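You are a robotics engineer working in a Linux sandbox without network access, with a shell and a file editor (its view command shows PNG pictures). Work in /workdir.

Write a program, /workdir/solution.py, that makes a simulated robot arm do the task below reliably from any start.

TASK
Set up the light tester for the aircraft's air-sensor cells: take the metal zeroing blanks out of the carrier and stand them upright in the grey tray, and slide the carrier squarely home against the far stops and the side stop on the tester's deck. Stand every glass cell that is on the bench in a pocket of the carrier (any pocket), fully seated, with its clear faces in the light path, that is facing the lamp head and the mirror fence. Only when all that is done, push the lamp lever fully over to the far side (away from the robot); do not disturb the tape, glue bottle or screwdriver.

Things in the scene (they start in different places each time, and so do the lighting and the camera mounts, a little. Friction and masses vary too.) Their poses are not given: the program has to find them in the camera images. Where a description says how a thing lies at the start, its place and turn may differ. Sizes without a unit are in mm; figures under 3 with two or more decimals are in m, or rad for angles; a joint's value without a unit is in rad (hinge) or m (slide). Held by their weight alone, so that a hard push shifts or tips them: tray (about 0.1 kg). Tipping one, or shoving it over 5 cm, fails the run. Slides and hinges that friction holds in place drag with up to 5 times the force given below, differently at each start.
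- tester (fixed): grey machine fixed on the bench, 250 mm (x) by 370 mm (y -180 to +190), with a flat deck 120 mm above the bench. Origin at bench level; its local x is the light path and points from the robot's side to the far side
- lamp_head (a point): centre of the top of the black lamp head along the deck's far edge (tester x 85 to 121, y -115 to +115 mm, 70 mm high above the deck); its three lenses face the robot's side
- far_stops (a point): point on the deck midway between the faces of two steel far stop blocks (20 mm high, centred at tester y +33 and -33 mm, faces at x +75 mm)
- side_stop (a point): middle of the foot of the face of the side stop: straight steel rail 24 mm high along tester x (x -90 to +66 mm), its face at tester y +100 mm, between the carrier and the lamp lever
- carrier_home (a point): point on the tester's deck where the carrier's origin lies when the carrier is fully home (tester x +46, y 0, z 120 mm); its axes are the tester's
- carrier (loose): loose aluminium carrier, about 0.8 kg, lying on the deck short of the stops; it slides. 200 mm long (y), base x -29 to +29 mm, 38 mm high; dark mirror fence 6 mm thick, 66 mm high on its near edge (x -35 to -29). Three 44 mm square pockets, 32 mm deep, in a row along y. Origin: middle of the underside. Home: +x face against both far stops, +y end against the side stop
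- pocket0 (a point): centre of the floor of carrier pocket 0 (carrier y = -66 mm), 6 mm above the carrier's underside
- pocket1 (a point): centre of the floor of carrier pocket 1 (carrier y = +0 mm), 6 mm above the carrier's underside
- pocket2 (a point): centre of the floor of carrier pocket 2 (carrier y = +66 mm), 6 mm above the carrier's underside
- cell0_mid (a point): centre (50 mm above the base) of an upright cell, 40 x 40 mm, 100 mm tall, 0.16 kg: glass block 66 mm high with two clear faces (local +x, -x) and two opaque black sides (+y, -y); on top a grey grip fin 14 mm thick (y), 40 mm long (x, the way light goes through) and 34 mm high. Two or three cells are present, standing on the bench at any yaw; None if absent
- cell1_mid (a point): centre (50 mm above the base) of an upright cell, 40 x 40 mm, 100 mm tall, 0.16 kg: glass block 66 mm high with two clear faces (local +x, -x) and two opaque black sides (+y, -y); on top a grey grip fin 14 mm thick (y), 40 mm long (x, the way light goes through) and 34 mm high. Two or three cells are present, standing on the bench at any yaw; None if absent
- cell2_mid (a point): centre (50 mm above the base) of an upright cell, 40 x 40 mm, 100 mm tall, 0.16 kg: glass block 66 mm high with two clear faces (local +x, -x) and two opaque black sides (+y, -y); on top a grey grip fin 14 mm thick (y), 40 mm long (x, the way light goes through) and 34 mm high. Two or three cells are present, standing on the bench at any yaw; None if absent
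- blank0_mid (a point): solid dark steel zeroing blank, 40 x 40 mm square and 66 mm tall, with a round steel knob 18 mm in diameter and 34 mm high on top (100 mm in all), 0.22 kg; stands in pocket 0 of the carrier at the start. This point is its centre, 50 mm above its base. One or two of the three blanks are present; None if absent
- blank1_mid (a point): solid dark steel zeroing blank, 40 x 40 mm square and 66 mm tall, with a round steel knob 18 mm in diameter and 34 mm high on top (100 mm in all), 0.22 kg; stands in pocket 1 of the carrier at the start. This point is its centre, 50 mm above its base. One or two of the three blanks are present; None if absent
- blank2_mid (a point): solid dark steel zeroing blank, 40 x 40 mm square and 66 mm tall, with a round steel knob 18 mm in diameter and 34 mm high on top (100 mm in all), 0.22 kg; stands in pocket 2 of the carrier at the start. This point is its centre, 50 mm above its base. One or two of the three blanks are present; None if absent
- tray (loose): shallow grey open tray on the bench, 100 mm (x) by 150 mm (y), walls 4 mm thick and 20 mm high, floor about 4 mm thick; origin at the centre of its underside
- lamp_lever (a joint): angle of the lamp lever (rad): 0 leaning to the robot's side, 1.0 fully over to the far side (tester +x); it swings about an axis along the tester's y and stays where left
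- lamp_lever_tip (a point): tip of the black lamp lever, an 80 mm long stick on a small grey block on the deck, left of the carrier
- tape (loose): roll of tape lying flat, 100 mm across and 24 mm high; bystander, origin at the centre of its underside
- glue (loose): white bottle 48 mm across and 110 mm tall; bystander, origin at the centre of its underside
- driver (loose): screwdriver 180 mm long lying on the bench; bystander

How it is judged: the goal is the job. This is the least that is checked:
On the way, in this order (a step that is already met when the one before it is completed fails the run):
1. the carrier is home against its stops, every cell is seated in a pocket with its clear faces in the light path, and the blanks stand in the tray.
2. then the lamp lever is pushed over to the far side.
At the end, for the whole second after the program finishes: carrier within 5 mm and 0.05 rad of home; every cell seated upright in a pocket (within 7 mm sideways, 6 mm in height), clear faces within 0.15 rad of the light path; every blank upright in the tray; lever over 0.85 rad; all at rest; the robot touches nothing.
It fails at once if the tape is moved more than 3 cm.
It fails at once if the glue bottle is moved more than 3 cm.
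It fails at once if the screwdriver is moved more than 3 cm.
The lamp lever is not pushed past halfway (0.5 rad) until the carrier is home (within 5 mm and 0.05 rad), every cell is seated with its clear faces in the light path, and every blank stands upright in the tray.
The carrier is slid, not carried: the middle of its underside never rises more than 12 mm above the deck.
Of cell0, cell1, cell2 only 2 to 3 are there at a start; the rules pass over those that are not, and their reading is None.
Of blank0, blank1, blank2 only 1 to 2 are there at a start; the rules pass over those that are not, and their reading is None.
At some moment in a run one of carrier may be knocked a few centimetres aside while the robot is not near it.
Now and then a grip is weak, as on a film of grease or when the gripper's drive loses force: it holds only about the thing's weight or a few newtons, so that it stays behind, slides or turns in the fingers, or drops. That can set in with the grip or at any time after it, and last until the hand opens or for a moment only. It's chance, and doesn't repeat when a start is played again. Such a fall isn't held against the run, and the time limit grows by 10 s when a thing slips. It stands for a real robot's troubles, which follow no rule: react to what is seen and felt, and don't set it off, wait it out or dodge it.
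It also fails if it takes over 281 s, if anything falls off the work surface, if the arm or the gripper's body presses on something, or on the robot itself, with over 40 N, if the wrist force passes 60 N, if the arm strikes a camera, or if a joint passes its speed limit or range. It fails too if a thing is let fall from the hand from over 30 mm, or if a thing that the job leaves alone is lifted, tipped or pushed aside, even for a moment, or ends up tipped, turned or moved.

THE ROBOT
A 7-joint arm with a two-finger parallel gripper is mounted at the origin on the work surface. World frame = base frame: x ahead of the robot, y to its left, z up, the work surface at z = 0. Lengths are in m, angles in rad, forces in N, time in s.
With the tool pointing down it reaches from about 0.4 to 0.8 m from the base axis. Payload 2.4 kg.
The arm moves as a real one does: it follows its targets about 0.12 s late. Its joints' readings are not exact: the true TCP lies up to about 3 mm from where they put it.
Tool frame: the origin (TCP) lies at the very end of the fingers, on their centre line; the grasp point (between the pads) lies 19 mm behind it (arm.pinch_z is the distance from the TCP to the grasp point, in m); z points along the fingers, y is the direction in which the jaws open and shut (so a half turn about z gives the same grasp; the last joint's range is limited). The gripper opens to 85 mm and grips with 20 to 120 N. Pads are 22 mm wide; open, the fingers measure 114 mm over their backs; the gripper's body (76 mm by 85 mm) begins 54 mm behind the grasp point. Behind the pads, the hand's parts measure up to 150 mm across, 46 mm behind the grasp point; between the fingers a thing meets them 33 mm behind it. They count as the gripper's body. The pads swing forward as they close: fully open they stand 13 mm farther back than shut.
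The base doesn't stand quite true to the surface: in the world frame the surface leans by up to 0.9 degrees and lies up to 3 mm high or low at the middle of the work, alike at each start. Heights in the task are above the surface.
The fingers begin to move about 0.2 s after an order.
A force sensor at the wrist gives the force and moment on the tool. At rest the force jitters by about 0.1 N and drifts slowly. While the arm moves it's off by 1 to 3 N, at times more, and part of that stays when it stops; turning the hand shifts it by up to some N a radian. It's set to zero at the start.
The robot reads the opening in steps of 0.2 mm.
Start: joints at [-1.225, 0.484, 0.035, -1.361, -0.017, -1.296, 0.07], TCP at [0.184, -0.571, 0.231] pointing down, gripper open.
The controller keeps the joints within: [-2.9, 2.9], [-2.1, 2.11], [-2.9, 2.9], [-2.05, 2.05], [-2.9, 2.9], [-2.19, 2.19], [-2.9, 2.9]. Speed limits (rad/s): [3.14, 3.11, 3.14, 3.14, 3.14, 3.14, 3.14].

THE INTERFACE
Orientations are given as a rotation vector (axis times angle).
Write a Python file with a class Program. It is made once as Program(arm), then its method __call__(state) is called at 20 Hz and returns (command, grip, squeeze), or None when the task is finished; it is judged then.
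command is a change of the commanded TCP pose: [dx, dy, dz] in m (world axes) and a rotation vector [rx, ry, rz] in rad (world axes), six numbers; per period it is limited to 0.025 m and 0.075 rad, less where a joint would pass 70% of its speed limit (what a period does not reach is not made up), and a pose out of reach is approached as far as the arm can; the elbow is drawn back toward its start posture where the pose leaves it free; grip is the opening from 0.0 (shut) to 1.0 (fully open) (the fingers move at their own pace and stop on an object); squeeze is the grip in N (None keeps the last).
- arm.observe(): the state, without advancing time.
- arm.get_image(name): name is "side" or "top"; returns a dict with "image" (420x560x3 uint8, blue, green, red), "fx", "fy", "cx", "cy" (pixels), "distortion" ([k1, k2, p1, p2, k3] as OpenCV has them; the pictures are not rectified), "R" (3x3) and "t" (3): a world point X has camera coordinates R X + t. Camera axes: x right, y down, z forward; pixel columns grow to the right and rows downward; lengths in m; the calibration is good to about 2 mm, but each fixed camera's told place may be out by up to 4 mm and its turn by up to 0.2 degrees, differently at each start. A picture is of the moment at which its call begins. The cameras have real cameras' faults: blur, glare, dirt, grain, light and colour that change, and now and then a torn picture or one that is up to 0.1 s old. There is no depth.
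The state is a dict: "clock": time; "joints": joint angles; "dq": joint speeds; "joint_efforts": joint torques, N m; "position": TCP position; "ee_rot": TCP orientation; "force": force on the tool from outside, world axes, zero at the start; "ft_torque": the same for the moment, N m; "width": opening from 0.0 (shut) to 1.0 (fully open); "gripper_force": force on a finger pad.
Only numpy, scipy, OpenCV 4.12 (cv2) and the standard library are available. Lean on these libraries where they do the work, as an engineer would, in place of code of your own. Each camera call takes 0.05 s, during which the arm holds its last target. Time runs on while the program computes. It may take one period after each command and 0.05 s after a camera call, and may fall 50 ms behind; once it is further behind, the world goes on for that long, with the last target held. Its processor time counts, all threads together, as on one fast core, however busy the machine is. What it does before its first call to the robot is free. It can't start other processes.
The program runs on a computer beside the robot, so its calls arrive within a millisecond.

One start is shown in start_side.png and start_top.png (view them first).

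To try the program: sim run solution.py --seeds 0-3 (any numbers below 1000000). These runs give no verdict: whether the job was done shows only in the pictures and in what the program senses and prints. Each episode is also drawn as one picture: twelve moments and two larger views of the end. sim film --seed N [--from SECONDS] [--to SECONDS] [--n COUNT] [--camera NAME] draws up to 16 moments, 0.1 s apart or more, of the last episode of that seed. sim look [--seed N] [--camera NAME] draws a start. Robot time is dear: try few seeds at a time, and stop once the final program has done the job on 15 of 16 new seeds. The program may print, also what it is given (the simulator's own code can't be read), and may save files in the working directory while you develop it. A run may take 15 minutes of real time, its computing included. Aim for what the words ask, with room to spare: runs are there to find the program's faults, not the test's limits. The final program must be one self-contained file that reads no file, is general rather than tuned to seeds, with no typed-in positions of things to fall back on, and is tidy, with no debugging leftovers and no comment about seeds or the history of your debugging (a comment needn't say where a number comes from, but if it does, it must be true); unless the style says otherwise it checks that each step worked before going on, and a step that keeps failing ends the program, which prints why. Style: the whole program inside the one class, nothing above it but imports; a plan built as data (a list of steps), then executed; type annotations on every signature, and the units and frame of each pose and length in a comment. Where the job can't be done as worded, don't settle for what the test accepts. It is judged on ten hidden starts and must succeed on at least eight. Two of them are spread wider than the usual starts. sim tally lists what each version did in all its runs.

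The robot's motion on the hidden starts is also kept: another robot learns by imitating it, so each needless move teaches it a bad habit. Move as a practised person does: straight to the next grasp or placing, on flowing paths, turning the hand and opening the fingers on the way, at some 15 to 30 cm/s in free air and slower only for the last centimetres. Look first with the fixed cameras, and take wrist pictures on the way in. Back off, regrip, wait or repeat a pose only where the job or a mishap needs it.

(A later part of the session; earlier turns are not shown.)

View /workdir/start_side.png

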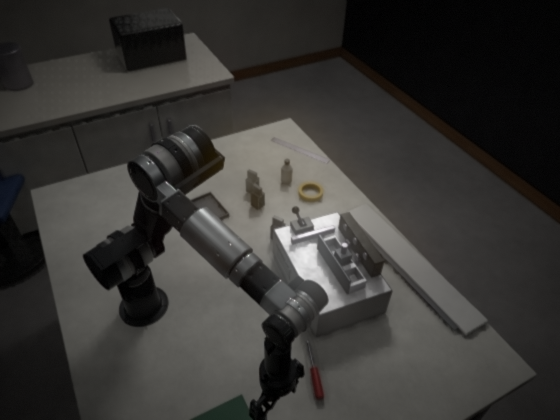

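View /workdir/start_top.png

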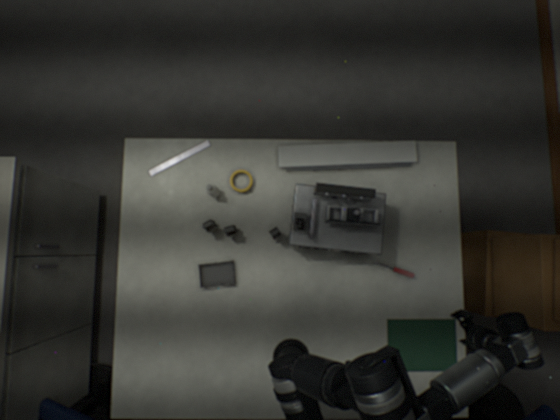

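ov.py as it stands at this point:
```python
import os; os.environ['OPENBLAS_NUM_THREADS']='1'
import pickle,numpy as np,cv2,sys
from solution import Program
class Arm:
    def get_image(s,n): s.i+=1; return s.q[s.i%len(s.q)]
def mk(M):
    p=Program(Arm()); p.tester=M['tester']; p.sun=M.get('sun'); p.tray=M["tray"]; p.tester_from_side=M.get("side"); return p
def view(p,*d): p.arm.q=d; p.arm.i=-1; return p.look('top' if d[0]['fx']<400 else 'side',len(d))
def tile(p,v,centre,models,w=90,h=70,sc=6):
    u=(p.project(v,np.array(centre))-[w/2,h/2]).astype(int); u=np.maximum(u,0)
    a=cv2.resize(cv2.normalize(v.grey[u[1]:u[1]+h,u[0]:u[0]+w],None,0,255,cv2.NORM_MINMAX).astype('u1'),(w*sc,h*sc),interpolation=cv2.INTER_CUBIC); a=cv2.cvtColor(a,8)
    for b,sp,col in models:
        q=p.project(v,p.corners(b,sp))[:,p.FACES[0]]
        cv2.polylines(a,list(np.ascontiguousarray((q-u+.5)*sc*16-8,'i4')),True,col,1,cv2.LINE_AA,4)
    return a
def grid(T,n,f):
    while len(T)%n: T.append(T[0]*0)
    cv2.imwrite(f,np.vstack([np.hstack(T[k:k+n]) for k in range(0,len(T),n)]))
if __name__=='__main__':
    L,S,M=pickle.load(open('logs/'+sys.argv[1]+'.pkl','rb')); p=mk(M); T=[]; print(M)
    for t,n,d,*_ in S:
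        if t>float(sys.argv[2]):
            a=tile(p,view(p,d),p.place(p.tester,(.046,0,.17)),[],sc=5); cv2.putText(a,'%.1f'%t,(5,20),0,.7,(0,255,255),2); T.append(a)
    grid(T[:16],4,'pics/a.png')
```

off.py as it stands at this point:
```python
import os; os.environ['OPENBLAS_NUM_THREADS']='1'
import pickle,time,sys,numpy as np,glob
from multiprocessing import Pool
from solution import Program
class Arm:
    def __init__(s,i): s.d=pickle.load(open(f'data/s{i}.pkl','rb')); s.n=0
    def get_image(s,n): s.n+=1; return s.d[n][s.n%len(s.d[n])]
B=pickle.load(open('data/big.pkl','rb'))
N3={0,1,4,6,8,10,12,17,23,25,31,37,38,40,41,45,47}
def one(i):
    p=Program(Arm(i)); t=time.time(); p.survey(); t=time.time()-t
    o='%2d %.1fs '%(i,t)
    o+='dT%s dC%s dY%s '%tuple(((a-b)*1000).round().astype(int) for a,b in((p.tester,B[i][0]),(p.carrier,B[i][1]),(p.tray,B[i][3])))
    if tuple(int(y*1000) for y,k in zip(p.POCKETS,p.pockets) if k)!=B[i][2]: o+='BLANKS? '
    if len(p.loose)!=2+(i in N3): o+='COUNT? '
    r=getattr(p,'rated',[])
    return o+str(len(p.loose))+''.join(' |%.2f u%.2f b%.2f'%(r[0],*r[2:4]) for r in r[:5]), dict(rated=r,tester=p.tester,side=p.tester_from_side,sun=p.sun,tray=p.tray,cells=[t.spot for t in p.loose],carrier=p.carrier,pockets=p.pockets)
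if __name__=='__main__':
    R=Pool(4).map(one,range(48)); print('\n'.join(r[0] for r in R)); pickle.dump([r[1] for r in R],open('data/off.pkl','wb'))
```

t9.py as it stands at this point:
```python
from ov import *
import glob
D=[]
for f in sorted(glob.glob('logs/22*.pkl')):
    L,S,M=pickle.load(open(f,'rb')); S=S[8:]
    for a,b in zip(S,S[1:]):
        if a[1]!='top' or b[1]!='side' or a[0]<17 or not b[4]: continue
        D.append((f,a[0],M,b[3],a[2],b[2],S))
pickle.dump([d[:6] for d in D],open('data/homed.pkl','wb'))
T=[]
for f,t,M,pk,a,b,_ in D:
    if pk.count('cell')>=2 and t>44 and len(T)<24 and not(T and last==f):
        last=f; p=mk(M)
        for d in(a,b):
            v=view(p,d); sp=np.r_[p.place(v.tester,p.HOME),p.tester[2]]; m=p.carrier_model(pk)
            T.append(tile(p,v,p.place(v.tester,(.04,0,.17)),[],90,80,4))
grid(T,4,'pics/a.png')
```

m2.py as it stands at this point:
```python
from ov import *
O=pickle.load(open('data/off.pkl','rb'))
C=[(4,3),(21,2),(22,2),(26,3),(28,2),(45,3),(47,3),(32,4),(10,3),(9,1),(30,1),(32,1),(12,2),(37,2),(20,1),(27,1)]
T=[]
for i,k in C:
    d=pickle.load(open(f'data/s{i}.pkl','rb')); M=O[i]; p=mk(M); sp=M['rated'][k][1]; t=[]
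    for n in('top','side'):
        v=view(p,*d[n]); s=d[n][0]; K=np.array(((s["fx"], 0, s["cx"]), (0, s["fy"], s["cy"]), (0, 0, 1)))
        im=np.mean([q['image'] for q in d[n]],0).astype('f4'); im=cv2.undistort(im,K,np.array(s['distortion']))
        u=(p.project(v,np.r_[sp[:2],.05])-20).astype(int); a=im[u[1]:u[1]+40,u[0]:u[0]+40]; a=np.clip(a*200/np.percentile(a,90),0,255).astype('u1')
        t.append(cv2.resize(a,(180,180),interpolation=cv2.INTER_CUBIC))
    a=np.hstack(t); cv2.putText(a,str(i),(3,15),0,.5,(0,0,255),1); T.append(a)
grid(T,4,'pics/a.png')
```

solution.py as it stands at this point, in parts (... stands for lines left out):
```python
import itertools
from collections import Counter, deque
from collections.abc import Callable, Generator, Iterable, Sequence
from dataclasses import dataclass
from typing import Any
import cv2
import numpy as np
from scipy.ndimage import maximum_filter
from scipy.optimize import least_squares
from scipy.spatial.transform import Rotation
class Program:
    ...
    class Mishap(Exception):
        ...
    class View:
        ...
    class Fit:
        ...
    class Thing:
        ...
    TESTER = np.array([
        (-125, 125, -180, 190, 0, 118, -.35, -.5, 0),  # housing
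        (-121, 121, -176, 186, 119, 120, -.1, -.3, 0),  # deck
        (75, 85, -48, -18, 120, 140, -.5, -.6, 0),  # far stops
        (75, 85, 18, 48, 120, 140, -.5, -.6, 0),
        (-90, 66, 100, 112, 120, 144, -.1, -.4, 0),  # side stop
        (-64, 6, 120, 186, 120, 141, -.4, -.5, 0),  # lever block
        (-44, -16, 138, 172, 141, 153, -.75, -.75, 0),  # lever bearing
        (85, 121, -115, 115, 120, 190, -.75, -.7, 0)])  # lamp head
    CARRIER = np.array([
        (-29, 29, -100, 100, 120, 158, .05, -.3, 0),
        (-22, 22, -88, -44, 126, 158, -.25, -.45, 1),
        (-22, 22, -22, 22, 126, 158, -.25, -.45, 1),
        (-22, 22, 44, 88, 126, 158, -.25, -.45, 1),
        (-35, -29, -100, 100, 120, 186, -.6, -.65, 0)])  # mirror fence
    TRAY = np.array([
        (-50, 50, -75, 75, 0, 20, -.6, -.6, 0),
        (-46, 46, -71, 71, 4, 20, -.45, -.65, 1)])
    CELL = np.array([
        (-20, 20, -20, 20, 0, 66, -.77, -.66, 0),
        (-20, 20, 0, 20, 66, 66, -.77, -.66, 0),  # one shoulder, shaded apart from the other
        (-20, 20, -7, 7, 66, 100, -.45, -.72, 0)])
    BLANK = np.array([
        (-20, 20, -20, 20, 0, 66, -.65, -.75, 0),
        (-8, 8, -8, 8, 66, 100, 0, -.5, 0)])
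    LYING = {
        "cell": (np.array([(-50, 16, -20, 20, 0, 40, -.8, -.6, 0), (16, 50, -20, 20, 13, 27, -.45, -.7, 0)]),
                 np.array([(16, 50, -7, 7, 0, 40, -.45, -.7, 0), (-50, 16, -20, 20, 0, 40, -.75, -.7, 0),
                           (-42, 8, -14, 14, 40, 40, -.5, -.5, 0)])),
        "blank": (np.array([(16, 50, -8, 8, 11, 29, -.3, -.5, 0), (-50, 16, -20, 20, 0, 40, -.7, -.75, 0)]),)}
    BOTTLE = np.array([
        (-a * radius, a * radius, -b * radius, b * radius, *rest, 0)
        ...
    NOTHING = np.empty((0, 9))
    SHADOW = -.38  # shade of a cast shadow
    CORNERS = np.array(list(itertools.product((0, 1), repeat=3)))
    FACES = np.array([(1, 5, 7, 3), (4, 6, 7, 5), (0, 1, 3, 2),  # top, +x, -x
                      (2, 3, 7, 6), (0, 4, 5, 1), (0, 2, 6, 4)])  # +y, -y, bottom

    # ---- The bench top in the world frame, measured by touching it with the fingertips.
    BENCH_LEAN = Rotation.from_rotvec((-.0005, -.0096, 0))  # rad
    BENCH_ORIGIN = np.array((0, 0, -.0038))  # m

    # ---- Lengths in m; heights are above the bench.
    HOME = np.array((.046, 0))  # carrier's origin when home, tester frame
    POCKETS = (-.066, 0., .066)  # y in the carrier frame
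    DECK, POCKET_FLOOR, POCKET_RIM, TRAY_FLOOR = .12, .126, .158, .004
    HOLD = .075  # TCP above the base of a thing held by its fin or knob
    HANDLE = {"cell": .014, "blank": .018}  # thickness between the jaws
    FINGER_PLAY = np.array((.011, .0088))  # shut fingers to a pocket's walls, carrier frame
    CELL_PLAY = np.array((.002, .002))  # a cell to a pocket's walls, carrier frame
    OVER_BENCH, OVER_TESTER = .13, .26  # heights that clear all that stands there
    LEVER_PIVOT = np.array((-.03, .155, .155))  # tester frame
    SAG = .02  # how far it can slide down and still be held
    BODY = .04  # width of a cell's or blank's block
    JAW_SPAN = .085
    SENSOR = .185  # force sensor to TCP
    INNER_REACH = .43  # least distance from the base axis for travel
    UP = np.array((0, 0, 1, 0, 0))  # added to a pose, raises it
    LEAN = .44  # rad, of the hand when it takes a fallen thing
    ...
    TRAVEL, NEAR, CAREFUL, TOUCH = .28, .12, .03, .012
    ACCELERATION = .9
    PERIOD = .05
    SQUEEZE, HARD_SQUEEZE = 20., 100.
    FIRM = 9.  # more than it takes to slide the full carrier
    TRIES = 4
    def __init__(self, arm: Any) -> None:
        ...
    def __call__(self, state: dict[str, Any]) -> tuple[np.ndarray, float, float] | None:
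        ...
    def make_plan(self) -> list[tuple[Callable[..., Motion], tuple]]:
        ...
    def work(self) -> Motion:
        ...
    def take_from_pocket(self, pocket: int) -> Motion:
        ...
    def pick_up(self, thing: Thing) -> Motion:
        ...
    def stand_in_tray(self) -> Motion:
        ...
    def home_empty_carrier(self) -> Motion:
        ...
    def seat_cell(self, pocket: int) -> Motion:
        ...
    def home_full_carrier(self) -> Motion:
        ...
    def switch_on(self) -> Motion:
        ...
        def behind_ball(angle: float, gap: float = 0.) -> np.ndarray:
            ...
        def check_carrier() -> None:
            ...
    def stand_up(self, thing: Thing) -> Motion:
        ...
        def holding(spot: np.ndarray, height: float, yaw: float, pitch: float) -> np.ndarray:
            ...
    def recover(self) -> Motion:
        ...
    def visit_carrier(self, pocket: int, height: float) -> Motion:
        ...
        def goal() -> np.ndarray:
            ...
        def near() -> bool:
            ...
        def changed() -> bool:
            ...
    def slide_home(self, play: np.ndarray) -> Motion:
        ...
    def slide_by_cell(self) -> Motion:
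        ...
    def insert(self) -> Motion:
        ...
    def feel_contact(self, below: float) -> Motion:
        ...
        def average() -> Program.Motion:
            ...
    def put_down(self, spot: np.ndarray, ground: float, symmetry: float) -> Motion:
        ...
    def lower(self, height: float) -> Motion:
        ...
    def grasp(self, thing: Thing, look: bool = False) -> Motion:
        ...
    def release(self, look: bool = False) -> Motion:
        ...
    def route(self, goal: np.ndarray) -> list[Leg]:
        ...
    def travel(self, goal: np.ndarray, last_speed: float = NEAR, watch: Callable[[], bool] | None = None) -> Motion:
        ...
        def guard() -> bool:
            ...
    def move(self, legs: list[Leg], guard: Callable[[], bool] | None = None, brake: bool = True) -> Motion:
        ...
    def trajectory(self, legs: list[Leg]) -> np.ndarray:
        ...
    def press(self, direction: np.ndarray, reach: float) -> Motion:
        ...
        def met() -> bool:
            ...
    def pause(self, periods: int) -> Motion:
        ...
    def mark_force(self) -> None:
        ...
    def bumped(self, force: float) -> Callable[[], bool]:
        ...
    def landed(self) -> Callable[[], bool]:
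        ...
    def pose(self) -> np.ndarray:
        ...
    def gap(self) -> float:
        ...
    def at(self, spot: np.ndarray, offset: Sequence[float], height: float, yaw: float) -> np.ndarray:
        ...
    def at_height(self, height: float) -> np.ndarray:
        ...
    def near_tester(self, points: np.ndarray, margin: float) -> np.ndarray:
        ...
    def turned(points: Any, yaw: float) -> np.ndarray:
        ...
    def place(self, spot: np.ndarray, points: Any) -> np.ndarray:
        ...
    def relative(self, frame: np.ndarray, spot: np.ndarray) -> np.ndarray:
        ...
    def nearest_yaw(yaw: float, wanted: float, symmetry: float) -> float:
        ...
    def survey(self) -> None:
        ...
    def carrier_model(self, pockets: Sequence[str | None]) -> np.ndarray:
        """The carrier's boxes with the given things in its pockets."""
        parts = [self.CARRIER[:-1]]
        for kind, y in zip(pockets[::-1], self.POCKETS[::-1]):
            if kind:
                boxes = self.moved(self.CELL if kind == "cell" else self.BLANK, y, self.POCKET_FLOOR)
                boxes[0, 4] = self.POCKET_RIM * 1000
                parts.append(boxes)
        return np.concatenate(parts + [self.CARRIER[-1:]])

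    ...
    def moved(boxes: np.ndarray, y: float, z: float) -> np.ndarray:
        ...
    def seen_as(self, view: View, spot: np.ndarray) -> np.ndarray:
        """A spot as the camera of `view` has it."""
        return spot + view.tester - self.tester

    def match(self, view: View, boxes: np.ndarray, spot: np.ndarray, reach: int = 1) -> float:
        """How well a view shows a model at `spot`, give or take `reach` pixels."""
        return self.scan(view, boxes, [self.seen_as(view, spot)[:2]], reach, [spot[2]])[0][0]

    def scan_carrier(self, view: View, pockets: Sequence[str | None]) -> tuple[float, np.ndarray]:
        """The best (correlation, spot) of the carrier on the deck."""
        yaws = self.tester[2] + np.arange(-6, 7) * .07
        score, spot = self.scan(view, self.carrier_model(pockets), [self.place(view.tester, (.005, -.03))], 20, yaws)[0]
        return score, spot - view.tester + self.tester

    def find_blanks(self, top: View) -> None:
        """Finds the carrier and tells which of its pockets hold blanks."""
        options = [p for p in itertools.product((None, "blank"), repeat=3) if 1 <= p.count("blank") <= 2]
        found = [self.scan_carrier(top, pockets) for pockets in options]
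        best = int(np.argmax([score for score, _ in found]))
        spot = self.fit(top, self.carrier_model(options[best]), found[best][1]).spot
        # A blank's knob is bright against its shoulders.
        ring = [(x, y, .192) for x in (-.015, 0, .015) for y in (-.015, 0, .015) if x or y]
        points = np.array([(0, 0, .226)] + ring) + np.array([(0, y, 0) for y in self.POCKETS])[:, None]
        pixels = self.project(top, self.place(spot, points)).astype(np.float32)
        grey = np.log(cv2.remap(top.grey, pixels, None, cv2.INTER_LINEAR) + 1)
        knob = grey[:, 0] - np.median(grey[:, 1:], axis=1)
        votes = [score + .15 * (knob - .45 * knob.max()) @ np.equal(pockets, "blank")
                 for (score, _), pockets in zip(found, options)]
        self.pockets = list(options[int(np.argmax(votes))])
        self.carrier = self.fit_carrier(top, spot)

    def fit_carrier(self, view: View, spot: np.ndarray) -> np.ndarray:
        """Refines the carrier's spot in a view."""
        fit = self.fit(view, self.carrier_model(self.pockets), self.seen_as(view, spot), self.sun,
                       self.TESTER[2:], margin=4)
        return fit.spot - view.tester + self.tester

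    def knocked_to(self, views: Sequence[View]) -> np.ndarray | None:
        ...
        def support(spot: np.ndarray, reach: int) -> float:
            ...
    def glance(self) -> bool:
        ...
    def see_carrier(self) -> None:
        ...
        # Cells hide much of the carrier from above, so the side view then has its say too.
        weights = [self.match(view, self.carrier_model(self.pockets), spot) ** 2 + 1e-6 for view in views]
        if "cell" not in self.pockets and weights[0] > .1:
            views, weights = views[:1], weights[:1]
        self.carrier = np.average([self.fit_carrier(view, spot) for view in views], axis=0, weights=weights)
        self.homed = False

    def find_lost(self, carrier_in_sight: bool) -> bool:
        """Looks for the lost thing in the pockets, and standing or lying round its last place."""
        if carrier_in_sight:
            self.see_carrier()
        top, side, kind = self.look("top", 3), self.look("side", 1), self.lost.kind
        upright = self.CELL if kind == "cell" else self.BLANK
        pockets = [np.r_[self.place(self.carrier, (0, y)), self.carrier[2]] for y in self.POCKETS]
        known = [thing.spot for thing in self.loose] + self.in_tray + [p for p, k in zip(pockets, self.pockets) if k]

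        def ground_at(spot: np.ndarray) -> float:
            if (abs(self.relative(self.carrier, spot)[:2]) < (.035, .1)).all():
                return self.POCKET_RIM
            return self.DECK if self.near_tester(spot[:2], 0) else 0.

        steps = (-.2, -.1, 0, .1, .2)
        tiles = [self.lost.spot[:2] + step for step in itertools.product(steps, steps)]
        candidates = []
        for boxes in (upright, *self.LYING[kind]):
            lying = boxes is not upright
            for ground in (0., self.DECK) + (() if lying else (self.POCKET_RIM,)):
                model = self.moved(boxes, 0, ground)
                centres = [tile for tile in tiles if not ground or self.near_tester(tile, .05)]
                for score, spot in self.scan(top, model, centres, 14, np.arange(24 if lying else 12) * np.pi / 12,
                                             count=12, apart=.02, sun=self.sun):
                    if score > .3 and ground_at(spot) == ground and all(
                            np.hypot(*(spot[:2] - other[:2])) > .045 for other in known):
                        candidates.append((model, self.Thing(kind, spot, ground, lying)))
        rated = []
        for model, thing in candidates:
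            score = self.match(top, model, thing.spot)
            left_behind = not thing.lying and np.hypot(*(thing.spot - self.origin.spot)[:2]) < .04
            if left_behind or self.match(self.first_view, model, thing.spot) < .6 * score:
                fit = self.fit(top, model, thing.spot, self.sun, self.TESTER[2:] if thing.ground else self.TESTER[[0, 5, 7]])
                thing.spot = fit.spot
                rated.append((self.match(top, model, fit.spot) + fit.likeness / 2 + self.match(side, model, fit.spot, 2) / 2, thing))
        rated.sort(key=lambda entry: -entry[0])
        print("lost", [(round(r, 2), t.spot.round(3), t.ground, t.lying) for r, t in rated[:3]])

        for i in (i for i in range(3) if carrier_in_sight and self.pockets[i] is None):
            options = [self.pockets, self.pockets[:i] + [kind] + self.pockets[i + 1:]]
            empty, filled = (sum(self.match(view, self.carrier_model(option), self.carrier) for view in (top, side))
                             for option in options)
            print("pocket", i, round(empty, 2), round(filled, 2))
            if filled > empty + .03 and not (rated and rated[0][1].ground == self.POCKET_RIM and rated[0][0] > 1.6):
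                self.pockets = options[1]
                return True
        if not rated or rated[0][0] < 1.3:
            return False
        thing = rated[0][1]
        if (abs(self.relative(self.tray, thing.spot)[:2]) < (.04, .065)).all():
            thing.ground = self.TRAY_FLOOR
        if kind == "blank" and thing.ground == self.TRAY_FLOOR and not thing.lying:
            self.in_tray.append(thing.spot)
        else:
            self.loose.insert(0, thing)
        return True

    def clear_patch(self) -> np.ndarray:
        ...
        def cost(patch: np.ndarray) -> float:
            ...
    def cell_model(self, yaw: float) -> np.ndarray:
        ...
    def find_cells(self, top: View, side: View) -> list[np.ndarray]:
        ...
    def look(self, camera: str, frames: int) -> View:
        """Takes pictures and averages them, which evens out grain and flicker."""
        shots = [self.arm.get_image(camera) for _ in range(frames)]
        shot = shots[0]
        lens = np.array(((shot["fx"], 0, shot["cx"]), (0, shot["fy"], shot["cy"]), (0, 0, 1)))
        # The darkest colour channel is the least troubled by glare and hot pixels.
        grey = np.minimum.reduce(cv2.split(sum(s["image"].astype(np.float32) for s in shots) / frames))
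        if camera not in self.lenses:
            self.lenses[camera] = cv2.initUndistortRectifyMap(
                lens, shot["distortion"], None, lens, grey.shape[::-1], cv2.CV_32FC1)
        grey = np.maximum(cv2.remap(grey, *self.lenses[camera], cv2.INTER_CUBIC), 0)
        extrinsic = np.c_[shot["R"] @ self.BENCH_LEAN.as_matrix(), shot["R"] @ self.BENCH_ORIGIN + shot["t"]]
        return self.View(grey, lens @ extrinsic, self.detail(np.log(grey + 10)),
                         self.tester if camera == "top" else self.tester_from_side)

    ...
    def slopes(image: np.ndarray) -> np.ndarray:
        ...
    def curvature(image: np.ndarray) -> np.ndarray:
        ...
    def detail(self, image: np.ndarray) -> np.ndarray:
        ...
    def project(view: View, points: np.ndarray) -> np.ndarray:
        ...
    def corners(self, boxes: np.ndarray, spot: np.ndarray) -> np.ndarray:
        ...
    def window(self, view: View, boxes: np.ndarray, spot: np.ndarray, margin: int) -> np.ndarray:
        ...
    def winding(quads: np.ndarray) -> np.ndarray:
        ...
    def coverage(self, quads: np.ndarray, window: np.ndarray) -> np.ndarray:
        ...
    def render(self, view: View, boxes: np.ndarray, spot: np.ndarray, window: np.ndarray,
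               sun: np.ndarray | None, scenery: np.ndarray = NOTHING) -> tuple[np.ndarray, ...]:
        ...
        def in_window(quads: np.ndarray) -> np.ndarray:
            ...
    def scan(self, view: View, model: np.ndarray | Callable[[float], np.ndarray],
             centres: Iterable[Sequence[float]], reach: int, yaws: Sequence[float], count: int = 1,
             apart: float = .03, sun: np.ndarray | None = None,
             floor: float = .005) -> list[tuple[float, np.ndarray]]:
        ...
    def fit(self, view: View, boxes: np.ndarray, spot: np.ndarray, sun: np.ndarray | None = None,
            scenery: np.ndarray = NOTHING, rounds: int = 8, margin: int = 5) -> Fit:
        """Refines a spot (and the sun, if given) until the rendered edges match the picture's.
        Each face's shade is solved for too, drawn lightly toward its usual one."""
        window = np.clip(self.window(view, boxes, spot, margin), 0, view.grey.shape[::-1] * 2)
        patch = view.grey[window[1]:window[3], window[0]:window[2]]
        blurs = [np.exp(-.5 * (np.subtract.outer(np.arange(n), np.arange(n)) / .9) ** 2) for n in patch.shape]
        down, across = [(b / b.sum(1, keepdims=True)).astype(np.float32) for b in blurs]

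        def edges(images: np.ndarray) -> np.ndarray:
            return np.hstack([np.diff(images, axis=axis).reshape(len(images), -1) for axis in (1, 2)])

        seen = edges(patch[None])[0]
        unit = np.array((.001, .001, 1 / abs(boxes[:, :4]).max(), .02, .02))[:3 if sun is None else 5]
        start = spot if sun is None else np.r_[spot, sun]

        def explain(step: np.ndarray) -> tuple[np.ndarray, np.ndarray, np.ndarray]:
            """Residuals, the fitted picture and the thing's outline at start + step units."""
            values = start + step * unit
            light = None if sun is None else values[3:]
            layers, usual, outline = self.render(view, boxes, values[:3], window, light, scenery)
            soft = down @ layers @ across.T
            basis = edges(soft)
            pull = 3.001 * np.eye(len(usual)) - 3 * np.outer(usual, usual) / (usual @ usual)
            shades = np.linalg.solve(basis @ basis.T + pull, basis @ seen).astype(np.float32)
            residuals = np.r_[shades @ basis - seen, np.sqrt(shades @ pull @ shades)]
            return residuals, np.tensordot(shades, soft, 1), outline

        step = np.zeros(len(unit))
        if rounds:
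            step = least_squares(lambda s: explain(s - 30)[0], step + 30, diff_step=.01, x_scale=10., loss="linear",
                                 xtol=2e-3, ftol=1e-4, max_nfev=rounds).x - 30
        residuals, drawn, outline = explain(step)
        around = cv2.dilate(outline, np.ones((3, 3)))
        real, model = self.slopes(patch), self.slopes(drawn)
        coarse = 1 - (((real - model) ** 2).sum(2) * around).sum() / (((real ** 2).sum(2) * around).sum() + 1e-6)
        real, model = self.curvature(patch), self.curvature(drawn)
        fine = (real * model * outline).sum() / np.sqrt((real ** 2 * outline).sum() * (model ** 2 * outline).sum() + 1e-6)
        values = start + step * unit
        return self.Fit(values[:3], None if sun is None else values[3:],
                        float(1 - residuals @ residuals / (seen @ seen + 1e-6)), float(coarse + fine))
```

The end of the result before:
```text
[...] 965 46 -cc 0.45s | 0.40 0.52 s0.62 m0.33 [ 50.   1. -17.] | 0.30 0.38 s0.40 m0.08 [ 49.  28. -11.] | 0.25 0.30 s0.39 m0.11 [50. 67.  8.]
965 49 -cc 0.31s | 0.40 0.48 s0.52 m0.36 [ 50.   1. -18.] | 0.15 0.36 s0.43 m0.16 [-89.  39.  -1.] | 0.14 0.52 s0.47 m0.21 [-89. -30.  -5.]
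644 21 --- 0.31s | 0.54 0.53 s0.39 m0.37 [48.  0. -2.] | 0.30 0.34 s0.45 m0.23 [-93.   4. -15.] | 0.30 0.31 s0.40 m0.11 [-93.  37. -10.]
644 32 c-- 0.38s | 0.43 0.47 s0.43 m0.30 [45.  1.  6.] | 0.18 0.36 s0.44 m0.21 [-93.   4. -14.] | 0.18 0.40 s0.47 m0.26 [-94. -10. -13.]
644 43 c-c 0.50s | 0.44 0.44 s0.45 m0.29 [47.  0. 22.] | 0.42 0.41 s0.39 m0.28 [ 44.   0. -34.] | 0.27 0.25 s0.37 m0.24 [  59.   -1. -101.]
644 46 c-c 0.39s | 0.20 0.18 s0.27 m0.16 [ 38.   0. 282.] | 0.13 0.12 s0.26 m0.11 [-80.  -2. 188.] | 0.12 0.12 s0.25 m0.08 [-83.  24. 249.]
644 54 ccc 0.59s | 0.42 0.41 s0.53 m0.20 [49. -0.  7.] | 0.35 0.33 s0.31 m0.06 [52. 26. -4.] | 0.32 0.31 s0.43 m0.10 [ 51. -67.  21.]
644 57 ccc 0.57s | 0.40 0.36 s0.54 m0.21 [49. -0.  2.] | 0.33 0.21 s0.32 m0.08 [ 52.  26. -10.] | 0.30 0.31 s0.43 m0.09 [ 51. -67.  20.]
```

```bash
cd /workdir && python3 - <<'E'
exec(open('ed.py').read())
between('    def scan_carrier(','    def find_blanks(','''    def scan_carrier(self, view: View, pockets: Sequence[str | None], count: int = 1) -> list[tuple[float, np.ndarray]]:
        """The best `count` (correlation, spot) of the carrier on the deck."""
        found = self.scan(view, self.carrier_model(pockets), [self.place(view.tester, (.005, -.03))], 20,
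                          self.tester[2] + np.arange(-6, 7) * .07, count, apart=.006)
        return [(score, spot - view.tester + self.tester) for score, spot in found]

''')
rep('found = [self.scan_carrier(top, pockets) for pockets in options]','found = [self.scan_carrier(top, pockets)[0] for pockets in options]')
rep('self.carrier = self.fit_carrier(top, spot)','self.carrier = self.fit_carrier(top, spot).spot')
rep('self.moved(self.CELL if kind == "cell" else self.BLANK, y, self.POCKET_FLOOR)','self.moved(self.cell_model(self.tester[2]) if kind == "cell" else self.BLANK,\n                                   y, self.POCKET_FLOOR)')
between('    def fit_carrier(','    def find_lost(','''    def fit_carrier(self, top: View, spot: np.ndarray) -> Fit:
        """Refines the carrier's spot, and rates it over the whole deck so that rival spots compare."""
        model, scenery = self.carrier_model(self.pockets), self.TESTER[2:]
        fit = self.fit(top, model, spot, self.sun, scenery, margin=4)
        deck = self.window(top, self.CARRIER_ROOM, self.tester, 0)
        return self.fit(top, model, fit.spot, fit.sun, scenery, rounds=0, window=deck)

    def looks_knocked(self, views: Sequence[View]) -> bool:
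        """Whether the views show the carrier plainly elsewhere than it should be."""
        def support(spot: np.ndarray) -> float:
            return sum(self.match(view, self.carrier_model(self.pockets), spot) for view in views) / len(views)

        here = support(self.carrier)
        return here < .35 and any(
            support(self.scan_carrier(view, self.pockets)[0][1]) > max(1.4 * here, .2) for view in views)

    def glance(self) -> bool:
        """One picture, from the camera the arm does not block; True if the carrier looks knocked."""
        blocks_side = self.relative(self.carrier, self.pose()[:3])[1] < -.1
        return self.looks_knocked([self.look("top" if blocks_side else "side", 1)])

    def see_carrier(self) -> None:
        """Follows the carrier. Where it was felt counts for more than a picture that nearly agrees."""
        top, side = self.look("top", 1), self.look("side", 1)
        model, starts = self.carrier_model(self.pockets), [self.carrier]
        if self.looks_knocked([top, side]):
            found = self.scan_carrier(top, self.pockets, 4) + self.scan_carrier(side, self.pockets)
            starts += [spot for _, spot in found]
        elif self.homed:
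            return
        fits = [self.fit_carrier(top, spot) for spot in starts]
        spot = max(fits, key=lambda fit: fit.explained + self.match(side, model, fit.spot, 2) / 2).spot
        if not self.homed or (abs(self.relative(self.carrier, spot)) > (.011, .007, .07)).any():
            self.carrier, self.homed = spot, False

''')
rep('''scenery: np.ndarray = NOTHING, rounds: int = 8, margin: int = 5) -> Fit:''','''scenery: np.ndarray = NOTHING, rounds: int = 8, margin: int = 5, window: np.ndarray | None = None) -> Fit:''')
rep('''        window = np.clip(self.window(view, boxes, spot, margin), 0, view.grey.shape[::-1] * 2)
''','''        if window is None:
            window = self.window(view, boxes, spot, margin)
        window = np.clip(window, 0, view.grey.shape[::-1] * 2)
''')
rep('''    TRAY = np.array([''','''    CARRIER_ROOM = np.array([(-90, 125, -190, 112, 120, 200, 0, 0, 0)])  # where it can be, tester frame
    TRAY = np.array([''')
# lens scale, first shift
rep('''        return self.View(grey, lens @ extrinsic,''','''        if camera == "top":
            extrinsic[:2] *= self.TOP_SCALE
        return self.View(grey, lens @ extrinsic,''')
rep('''    BENCH_ORIGIN = np.array((0, 0, -.0038))  # m
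''','''    BENCH_ORIGIN = np.array((0, 0, -.0038))  # m
    TOP_SCALE = .9955  # corrects the top camera's focal length, measured against the arm's touch
''')
save()
E
cat > t11.py <<'E'
from ov import *
import time
from multiprocessing import Pool
np.set_printoptions(precision=0,suppress=True,linewidth=220)
Program.TOP_SCALE=1
D=pickle.load(open('data/homed.pkl','rb'))
def one(e):
    f,t,M,pk,a,b=e; o=f[-7:-4]+' %.0f %s'%(t,''.join((k or '-')[0] for k in pk))
    for off,dy in(((0,0),0),((-.02,0),0),((0,-.022),0),((-.014,-.014),.05),((-.03,-.03),-.1)):
        p=mk(M); p.pockets=pk; p.homed=True; p.carrier=c=np.r_[p.place(p.tester,p.HOME+off),p.tester[2]+dy]
        p.arm.get_image=lambda n:a if n=='top' else b
        t0=time.time(); p.see_carrier(); o+=' | %-18s %.2f'%('same' if p.carrier is c else p.relative(p.tester,p.carrier)*1e3,time.time()-t0)
    return o
print('\n'.join(Pool(4).map(one,D)))
E
python3 t11.py; python3 -c "
from ov import *
O=pickle.load(open('data/off.pkl','rb'));p=mk(O[0])
a=np.array([np.r_[p.relative(o['tester'],o['carrier']),o['tester'],o['tray'],p.relative(o['tester'],o['side'])[:2]] for o in O]);print(a.min(0).round(3),a.max(0).round(3),a.mean(0).round(4),a.std(0).round(4),sep='\n')
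c=np.array([c for o in O for c in o['cells']]);print(c.min(0),c.max(0))"
```

```text
146 27 --- | same               0.03 | [47.  2. -4.]      0.50 | same               0.02 | [47.  2. -4.]      0.51 | [47.  2. -4.]      0.55
146 37 --c | same               0.03 | [ 47.   2. -12.]   0.67 | [ 47.   2. -12.]   0.72 | [ 47.   2. -12.]   0.67 | [ 47.   2. -12.]   0.65
146 47 -cc | same               0.03 | [47.  0. -8.]      0.70 | [47.  0. -8.]      0.72 | [47.  0. -8.]      0.68 | [47.  0. -8.]      0.65
146 50 -cc | same               0.03 | [47.  1. -7.]      0.67 | [47.  1. -7.]      0.73 | [47.  1. -7.]      0.76 | [47.  1. -7.]      0.77
157 20 --- | same               0.03 | [49. -1. -4.]      0.53 | same               0.03 | [49. -1. -4.]      0.48 | [49. -1. -4.]      0.51
157 29 --c | same               0.03 | [50. -1. -5.]      0.67 | [50. -1. -5.]      0.63 | [50. -1. -5.]      0.64 | [50. -1. -5.]      0.62
157 38 -cc | same               0.03 | [50. -1. -4.]      0.65 | [50. -1. -4.]      0.72 | [50. -1. -4.]      0.75 | [50. -1. -4.]      0.69
157 41 -cc | same               0.02 | [49. -1.  1.]      0.69 | [49. -1.  1.]      0.66 | [49. -1.  1.]      0.67 | [49. -1.  1.]      0.68
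596 26 --- | same               0.02 | [47.  1.  4.]      0.52 | [47.  1.  4.]      0.52 | [47.  1.  4.]      0.47 | [47.  1.  4.]      0.53
596 37 c-- | same               0.03 | [47.  0. 25.]      0.62 | [47.  0. 25.]      0.66 | [47.  0. 25.]      0.65 | [47.  0. 25.]      0.66
596 48 c-c | same               0.03 | [47. -0. 15.]      0.89 | [47. -0. 15.]      0.77 | [47. -0. 15.]      0.78 | [47. -0. 15.]      0.75
596 56 ccc | same               0.13 | same               0.13 | [48. -0.  9.]      0.68 | [48. -0.  9.]      0.63 | [48. -0.  9.]      0.73
596 59 ccc | same               0.12 | same               0.13 | [49. -0.  4.]      0.82 | [49. -0.  4.]      0.77 | [49. -0.  4.]      0.77
713 31 --- | same               0.02 | [47. -1. -5.]      0.46 | same               0.03 | [47. -1. -5.]      0.46 | [47. -1. -5.]      0.48
713 43 c-- | same               0.03 | [48. -1. 17.]      0.56 | [48. -1. 17.]      0.57 | [48. -1. 17.]      0.55 | [48. -1. 17.]      0.54
713 54 c-c | same               0.02 | [49. -1.  1.]      0.74 | [49. -1.  1.]      0.70 | [49. -1.  1.]      0.67 | [49. -1.  1.]      0.68
713 63 ccc | same               0.12 | [51. -0. -7.]      0.74 | [51. -0. -7.]      0.74 | [51. -0. -7.]      0.78 | [51. -0. -7.]      0.75
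713 67 ccc | same               0.13 | [51. -1. -8.]      0.71 | [51. -1. -8.]      0.73 | [51. -1. -8.]      0.75 | [51. -1. -8.]      0.74
857 27 --- | same               0.03 | [47.  0.  7.]      0.56 | [47.  0.  7.]      0.52 | [47.  0.  7.]      0.50 | [47.  0.  7.]      0.50
857 36 --c | same               0.03 | [48. -0.  1.]      0.53 | [48. -0.  1.]      0.52 | [48. -0.  1.]      0.54 | [48. -0.  1.]      0.53
857 46 -cc | same               0.03 | [ 49.  -1. -12.]   0.68 | [ 49.  -1. -12.]   0.65 | [ 49.  -1. -12.]   0.66 | [ 49.  -1. -12.]   0.68
857 49 -cc | same               0.03 | [ 49.  -1. -10.]   0.69 | [ 49.  -1. -10.]   0.67 | [ 49.  -1. -10.]   0.69 | [ 49.  -1. -10.]   0.67
640 21 --- | same               0.03 | [46.  1. -1.]      0.60 | same               0.03 | [46.  1. -1.]      0.63 | [46.  1. -1.]      0.60
640 30 --c | same               0.03 | [ 47.   1. -11.]   0.71 | [ 47.   1. -11.]   0.71 | [ 47.   1. -11.]   0.71 | [ 47.   1. -11.]   0.71
640 38 -cc | same               0.02 | [ 47.   0. -10.]   0.71 | [ 47.   0. -10.]   0.77 | [ 47.   0. -10.]   0.73 | [ 47.   0. -10.]   0.70
640 41 -cc | same               0.03 | [ 48.  -0. -12.]   0.71 | [ 48.  -0. -12.]   0.71 | [ 48.  -0. -12.]   0.72 | [ 48.  -0. -12.]   0.72
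965 28 --- | same               0.03 | [47.  2.  1.]      0.60 | same               0.03 | [47.  2.  1.]      0.55 | [47.  2.  1.]      0.57
965 37 --c | same               0.02 | [ 47.   1. -12.]   0.61 | same               0.11 | [ 47.   1. -12.]   0.59 | [ 47.   1. -12.]   0.61
965 46 -cc | same               0.02 | [ 50.   1. -17.]   0.63 | [ 50.   1. -17.]   0.65 | [ 50.   1. -17.]   0.64 | [ 50.   1. -17.]   0.64
965 49 -cc | same               0.03 | [ 50.   1. -18.]   0.71 | same               0.11 | [ 50.   1. -18.]   0.69 | [ 50.   1. -18.]   0.70
644 21 --- | same               0.02 | [48.  0. -2.]      0.54 | same               0.10 | [48.  0. -2.]      0.52 | [48.  0. -2.]      0.57
644 32 c-- | same               0.11 | [45.  1.  6.]      0.67 | [45.  1.  6.]      0.66 | [45.  1.  6.]      0.64 | [45.  1.  6.]      0.66
644 43 c-c | same               0.03 | [47.  0. 22.]      0.80 | [47.  0. 22.]      0.74 | [47.  0. 22.]      0.68 | [47.  0. 22.]      0.70
644 46 c-c | same               0.12 | same               0.12 | same               0.61 | same               0.64 | [ 38.   0. 282.]   0.63
644 54 ccc | same               0.12 | [49. -0.  7.]      0.82 | [49. -0.  7.]      0.86 | [49. -0.  7.]      0.82 | [49. -0.  7.]      0.77
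644 57 ccc | same               0.03 | [49. -0.  2.]      0.82 | [49. -0.  2.]      0.79 | [49. -0.  2.]      0.81 | [49. -0.  2.]      0.90
[-0.01  -0.054 -0.148  0.488 -0.268 -0.195  0.32   0.221 -0.162 -0.015
 -0.017]
[ 0.022 -0.025  0.151  0.62   0.007  0.19   0.553  0.455  0.156  0.006
  0.006]
[ 0.006  -0.0384 -0.0078  0.5448 -0.1345 -0.0289  0.4113  0.3522 -0.0115
 -0.0024 -0.0048]
[0.0086 0.0098 0.0918 0.0322 0.0637 0.1178 0.0636 0.0663 0.0879 0.0049
 0.0052]
[ 0.34986507  0.08201331 -0.10844143] [0.690762   0.45337962 2.99257344]
```

```bash
cd /workdir && python3 - <<'E'
exec(open('ed.py').read())
between('        here = support(self.carrier)','    def glance(','''        def rival(view: View) -> np.ndarray:
            if here < .3:
                return self.scan_carrier(view, self.pockets)[0][1]
            # Knocked along its length, the carrier still matches fairly well where it was.
            spot = self.seen_as(view, self.carrier)
            return self.carrier + self.scan(view, model, [spot[:2]], 10, [spot[2]])[0][1] - spot

        here = support(self.carrier)
        return any(np.hypot(*(spot - self.carrier)[:2]) > .011 and support(spot) > max(1.1 * here, .2)
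                   for spot in map(rival, views))

''')
rep('''            return sum(self.match(view, self.carrier_model(self.pockets), spot) for view in views) / len(views)''','''            return sum(self.match(view, model, spot) for view in views) / len(views)''')
rep('''        here = support(self.carrier)
''','''        model = self.carrier_model(self.pockets)
        here = support(self.carrier)
''')
save()
E
python3 t11.py;  python3 off.py | grep -v 'zz' | cut -c1-70; python3 -c "
from ov import *
O=pickle.load(open('data/off.pkl','rb'));p=mk(O[0])
a=np.array([p.relative(o['tester'],o['side'])[:2] for o in O])*1e3;print(a.round().T,a.mean(0).round(1),a.std(0).round(1),sep='\n')"
```

```text
 0 2.6s dT[ 1 -1  1] dC[ 2 -1 -2] dY[-1  2 -2] 3
 1 2.6s dT[ 1 -1  0] dC[ 1 -1 -1] dY[-1  2  0] 3
 2 2.5s dT[  3  10 -11] dC[ 2 -1  0] dY[-1  3  0] 2
 3 2.6s dT[ 1 -1  0] dC[ 2 -1 -3] dY[0 1 0] 2
 4 2.4s dT[2 0 3] dC[ 2 -1  1] dY[0 2 2] 3
 5 2.4s dT[1 0 1] dC[ 2 -1  4] dY[0 1 0] 2
 6 2.6s dT[ 1 -1  1] dC[ 2 -1  1] dY[ 0  1 -2] 3
 7 2.5s dT[1 0 0] dC[ 2  0 -2] dY[ 0  1 -2] 2
 8 2.4s dT[ 1 -1  1] dC[ 2 -1  0] dY[-1  2  6] 3
 9 2.5s dT[1 0 1] dC[ 2 -1 -1] dY[ 0  1 -3] 2
10 2.6s dT[1 0 1] dC[2 0 0] dY[-1  2 -1] 3
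11 2.4s dT[ 1 -1  1] dC[ 2 -1 -1] dY[-1  2 -5] 2
12 2.4s dT[2 0 1] dC[ 2 -1  0] dY[-1  2 -2] 3
13 2.2s dT[ 1 -1  2] dC[ 1 -1 -3] dY[-1  2 -2] 2
14 2.3s dT[ 2 -1  1] dC[ 2 -1 -3] dY[0 2 0] 2
15 2.5s dT[ 1 -1  2] dC[ 1 -1  0] dY[-1  1  0] 2
16 2.4s dT[ 1 -3  4] dC[ 2 -1 -2] dY[0 1 0] 2
17 2.3s dT[ 1 -1  2] dC[ 2 -1 -2] dY[ 0  1 -1] 3
18 2.6s dT[ 1 -1  0] dC[ 2 -1 -1] dY[ 0  1 -4] 2
19 2.4s dT[ 1 -1  1] dC[ 2 -1 -1] dY[-1  1  0] 2
20 2.4s dT[1 0 1] dC[2 0 2] dY[-1  2  2] 2
21 2.5s dT[ 1 -1  0] dC[ 1 -1  0] dY[ 0  2 -8] 2
22 2.3s dT[1 0 0] dC[ 2 -1  1] dY[ 0  2 -6] 2
23 2.3s dT[ 1 -1  1] dC[ 2  0 -3] dY[ 0  1 -1] 3
24 2.4s dT[ 2  0 -1] dC[ 2 -1 -3] dY[ 0  1 -2] 2
25 2.3s dT[ 1 -1  2] dC[ 2 -1  0] dY[-1  1  1] 3
26 2.2s dT[1 0 1] dC[ 2  0 -2] dY[-1  2  0] 2
27 2.3s dT[ 1 -1  4] dC[ 1 -1  3] dY[-1  2 -2] 2
28 2.3s dT[ 1 -1  1] dC[ 1 -1  0] dY[-1  2 -1] 2
29 2.3s dT[ 1 -1 -1] dC[ 2 -1  1] dY[ 0  1 -3] 2
30 2.4s dT[ 1 -1  2] dC[ 1 -1  0] dY[0 1 0] 2
31 2.4s dT[ 1 -1 -1] dC[ 2 -1 -3] dY[-1  1 -2] 3
32 2.5s dT[ 1 -2  4] dC[ 2 -1  0] dY[-1  1 -1] 2
33 2.6s dT[ 1 -1  1] dC[ 2 -1 -3] dY[0 2 0] 2
34 2.2s dT[ 1 -1  1] dC[ 1 -1 -2] dY[-1  1 -2] 2
35 2.3s dT[ 1  0 -1] dC[ 2 -1 -1] dY[-1  2  1] 2
36 2.2s dT[ 1 -1  2] dC[ 2 -1 -2] dY[0 1 0] 2
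37 2.2s dT[1 1 2] dC[ 1 -1  1] dY[0 2 6] 3
38 2.2s dT[ 1 -1  1] dC[ 2  0 -7] dY[-1  1  2] 3
39 2.4s dT[ 1 -1 -2] dC[ 1 -1  6] dY[1 1 4] 2
40 2.5s dT[ 1 -1  0] dC[ 2 -1 -1] dY[ 0  1 -1] 3
41 2.3s dT[ 1 -1  2] dC[ 2 -1 -4] dY[0 2 2] 3
42 2.4s dT[ 2 -1  3] dC[ 1 -1 -1] dY[ 0  2 -2] 2
43 2.3s dT[ 1 -1  1] dC[ 2 -1  1] dY[-1  2 -1] 2
44 2.4s dT[ 1 -1  1] dC[ 1 -1 -3] dY[-1  2  0] 2
45 2.2s dT[ 2 -1  1] dC[ 2 -1  0] dY[-1  2 -2] 3
46 2.2s dT[ 1 -1  0] dC[ 2 -1 -1] dY[-1  2  8] 2
47 2.2s dT[ 1 -1  2] dC[ 2 -1  5] dY[ 0  1 -1] 3
[[ -9.  -2.   3.  -3.   1.  -4.  -5. -14.   4.  -5.  -4.  -9.   2. -10.
   -4.  -6.   3.   2.  -2.  -3.  -7.  -5.   2. -10.  -5.   3.   1.   3.
   -1.   1.  -2. -15.   1.  -1.  -2. -11.  -4.  -5.  -5.  -6.   6.   3.
   -0.  -1.  -7.  -0.   5.   0.]
 [ -7. -14.   0. -12.  -4.   0.   2.   1.   0. -10.  -3.   3.   1.  -5.
  -10.  -9.  -1.  -8.  -0.  -4.  -7. -12.   0.  -7.  -6.  -3. -17.  -2.
   -5.  -2.  -8.  -6.  -4.  -5.  -2.  -8.  -1.   3.  -5.  -7.   7.  -5.
   -0. -13.   7.  -8.   3.  -4.]]
[-2.6 -4.1]
[4.9 5.2]
multiprocessing.pool.RemoteTraceback: 
"""
Traceback (most recent call last):
  File "/workdir/t11.py", line 12, in one
    t0=time.time(); p.see_carrier(); o+=' | %-18s %.2f'%('same' if p.carrier is c else p.relative(p.tester,p.carrier)*1e3,time.time()-t0)
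                    ~~~~~~~~~~~~~^^
  File "/workdir/solution.py", line 815, in see_carrier
    if self.looks_knocked([top, side]):
       ~~~~~~~~~~~~~~~~~~^^^^^^^^^^^^^
  File "/workdir/solution.py", line 794, in looks_knocked
    def rival(view: View) -> np.ndarray:
                    ^^^^
NameError: name 'View' is not defined. Did you mean: 'self.View'?
"""

The above exception was the direct cause of the following exception:

Traceback (most recent call last):
  File "/workdir/t11.py", line 14, in <module>
    print('\n'.join(Pool(4).map(one,D)))
                    ~~~~~~~~~~~^^^^^^^
NameError: name 'View' is not defined
```

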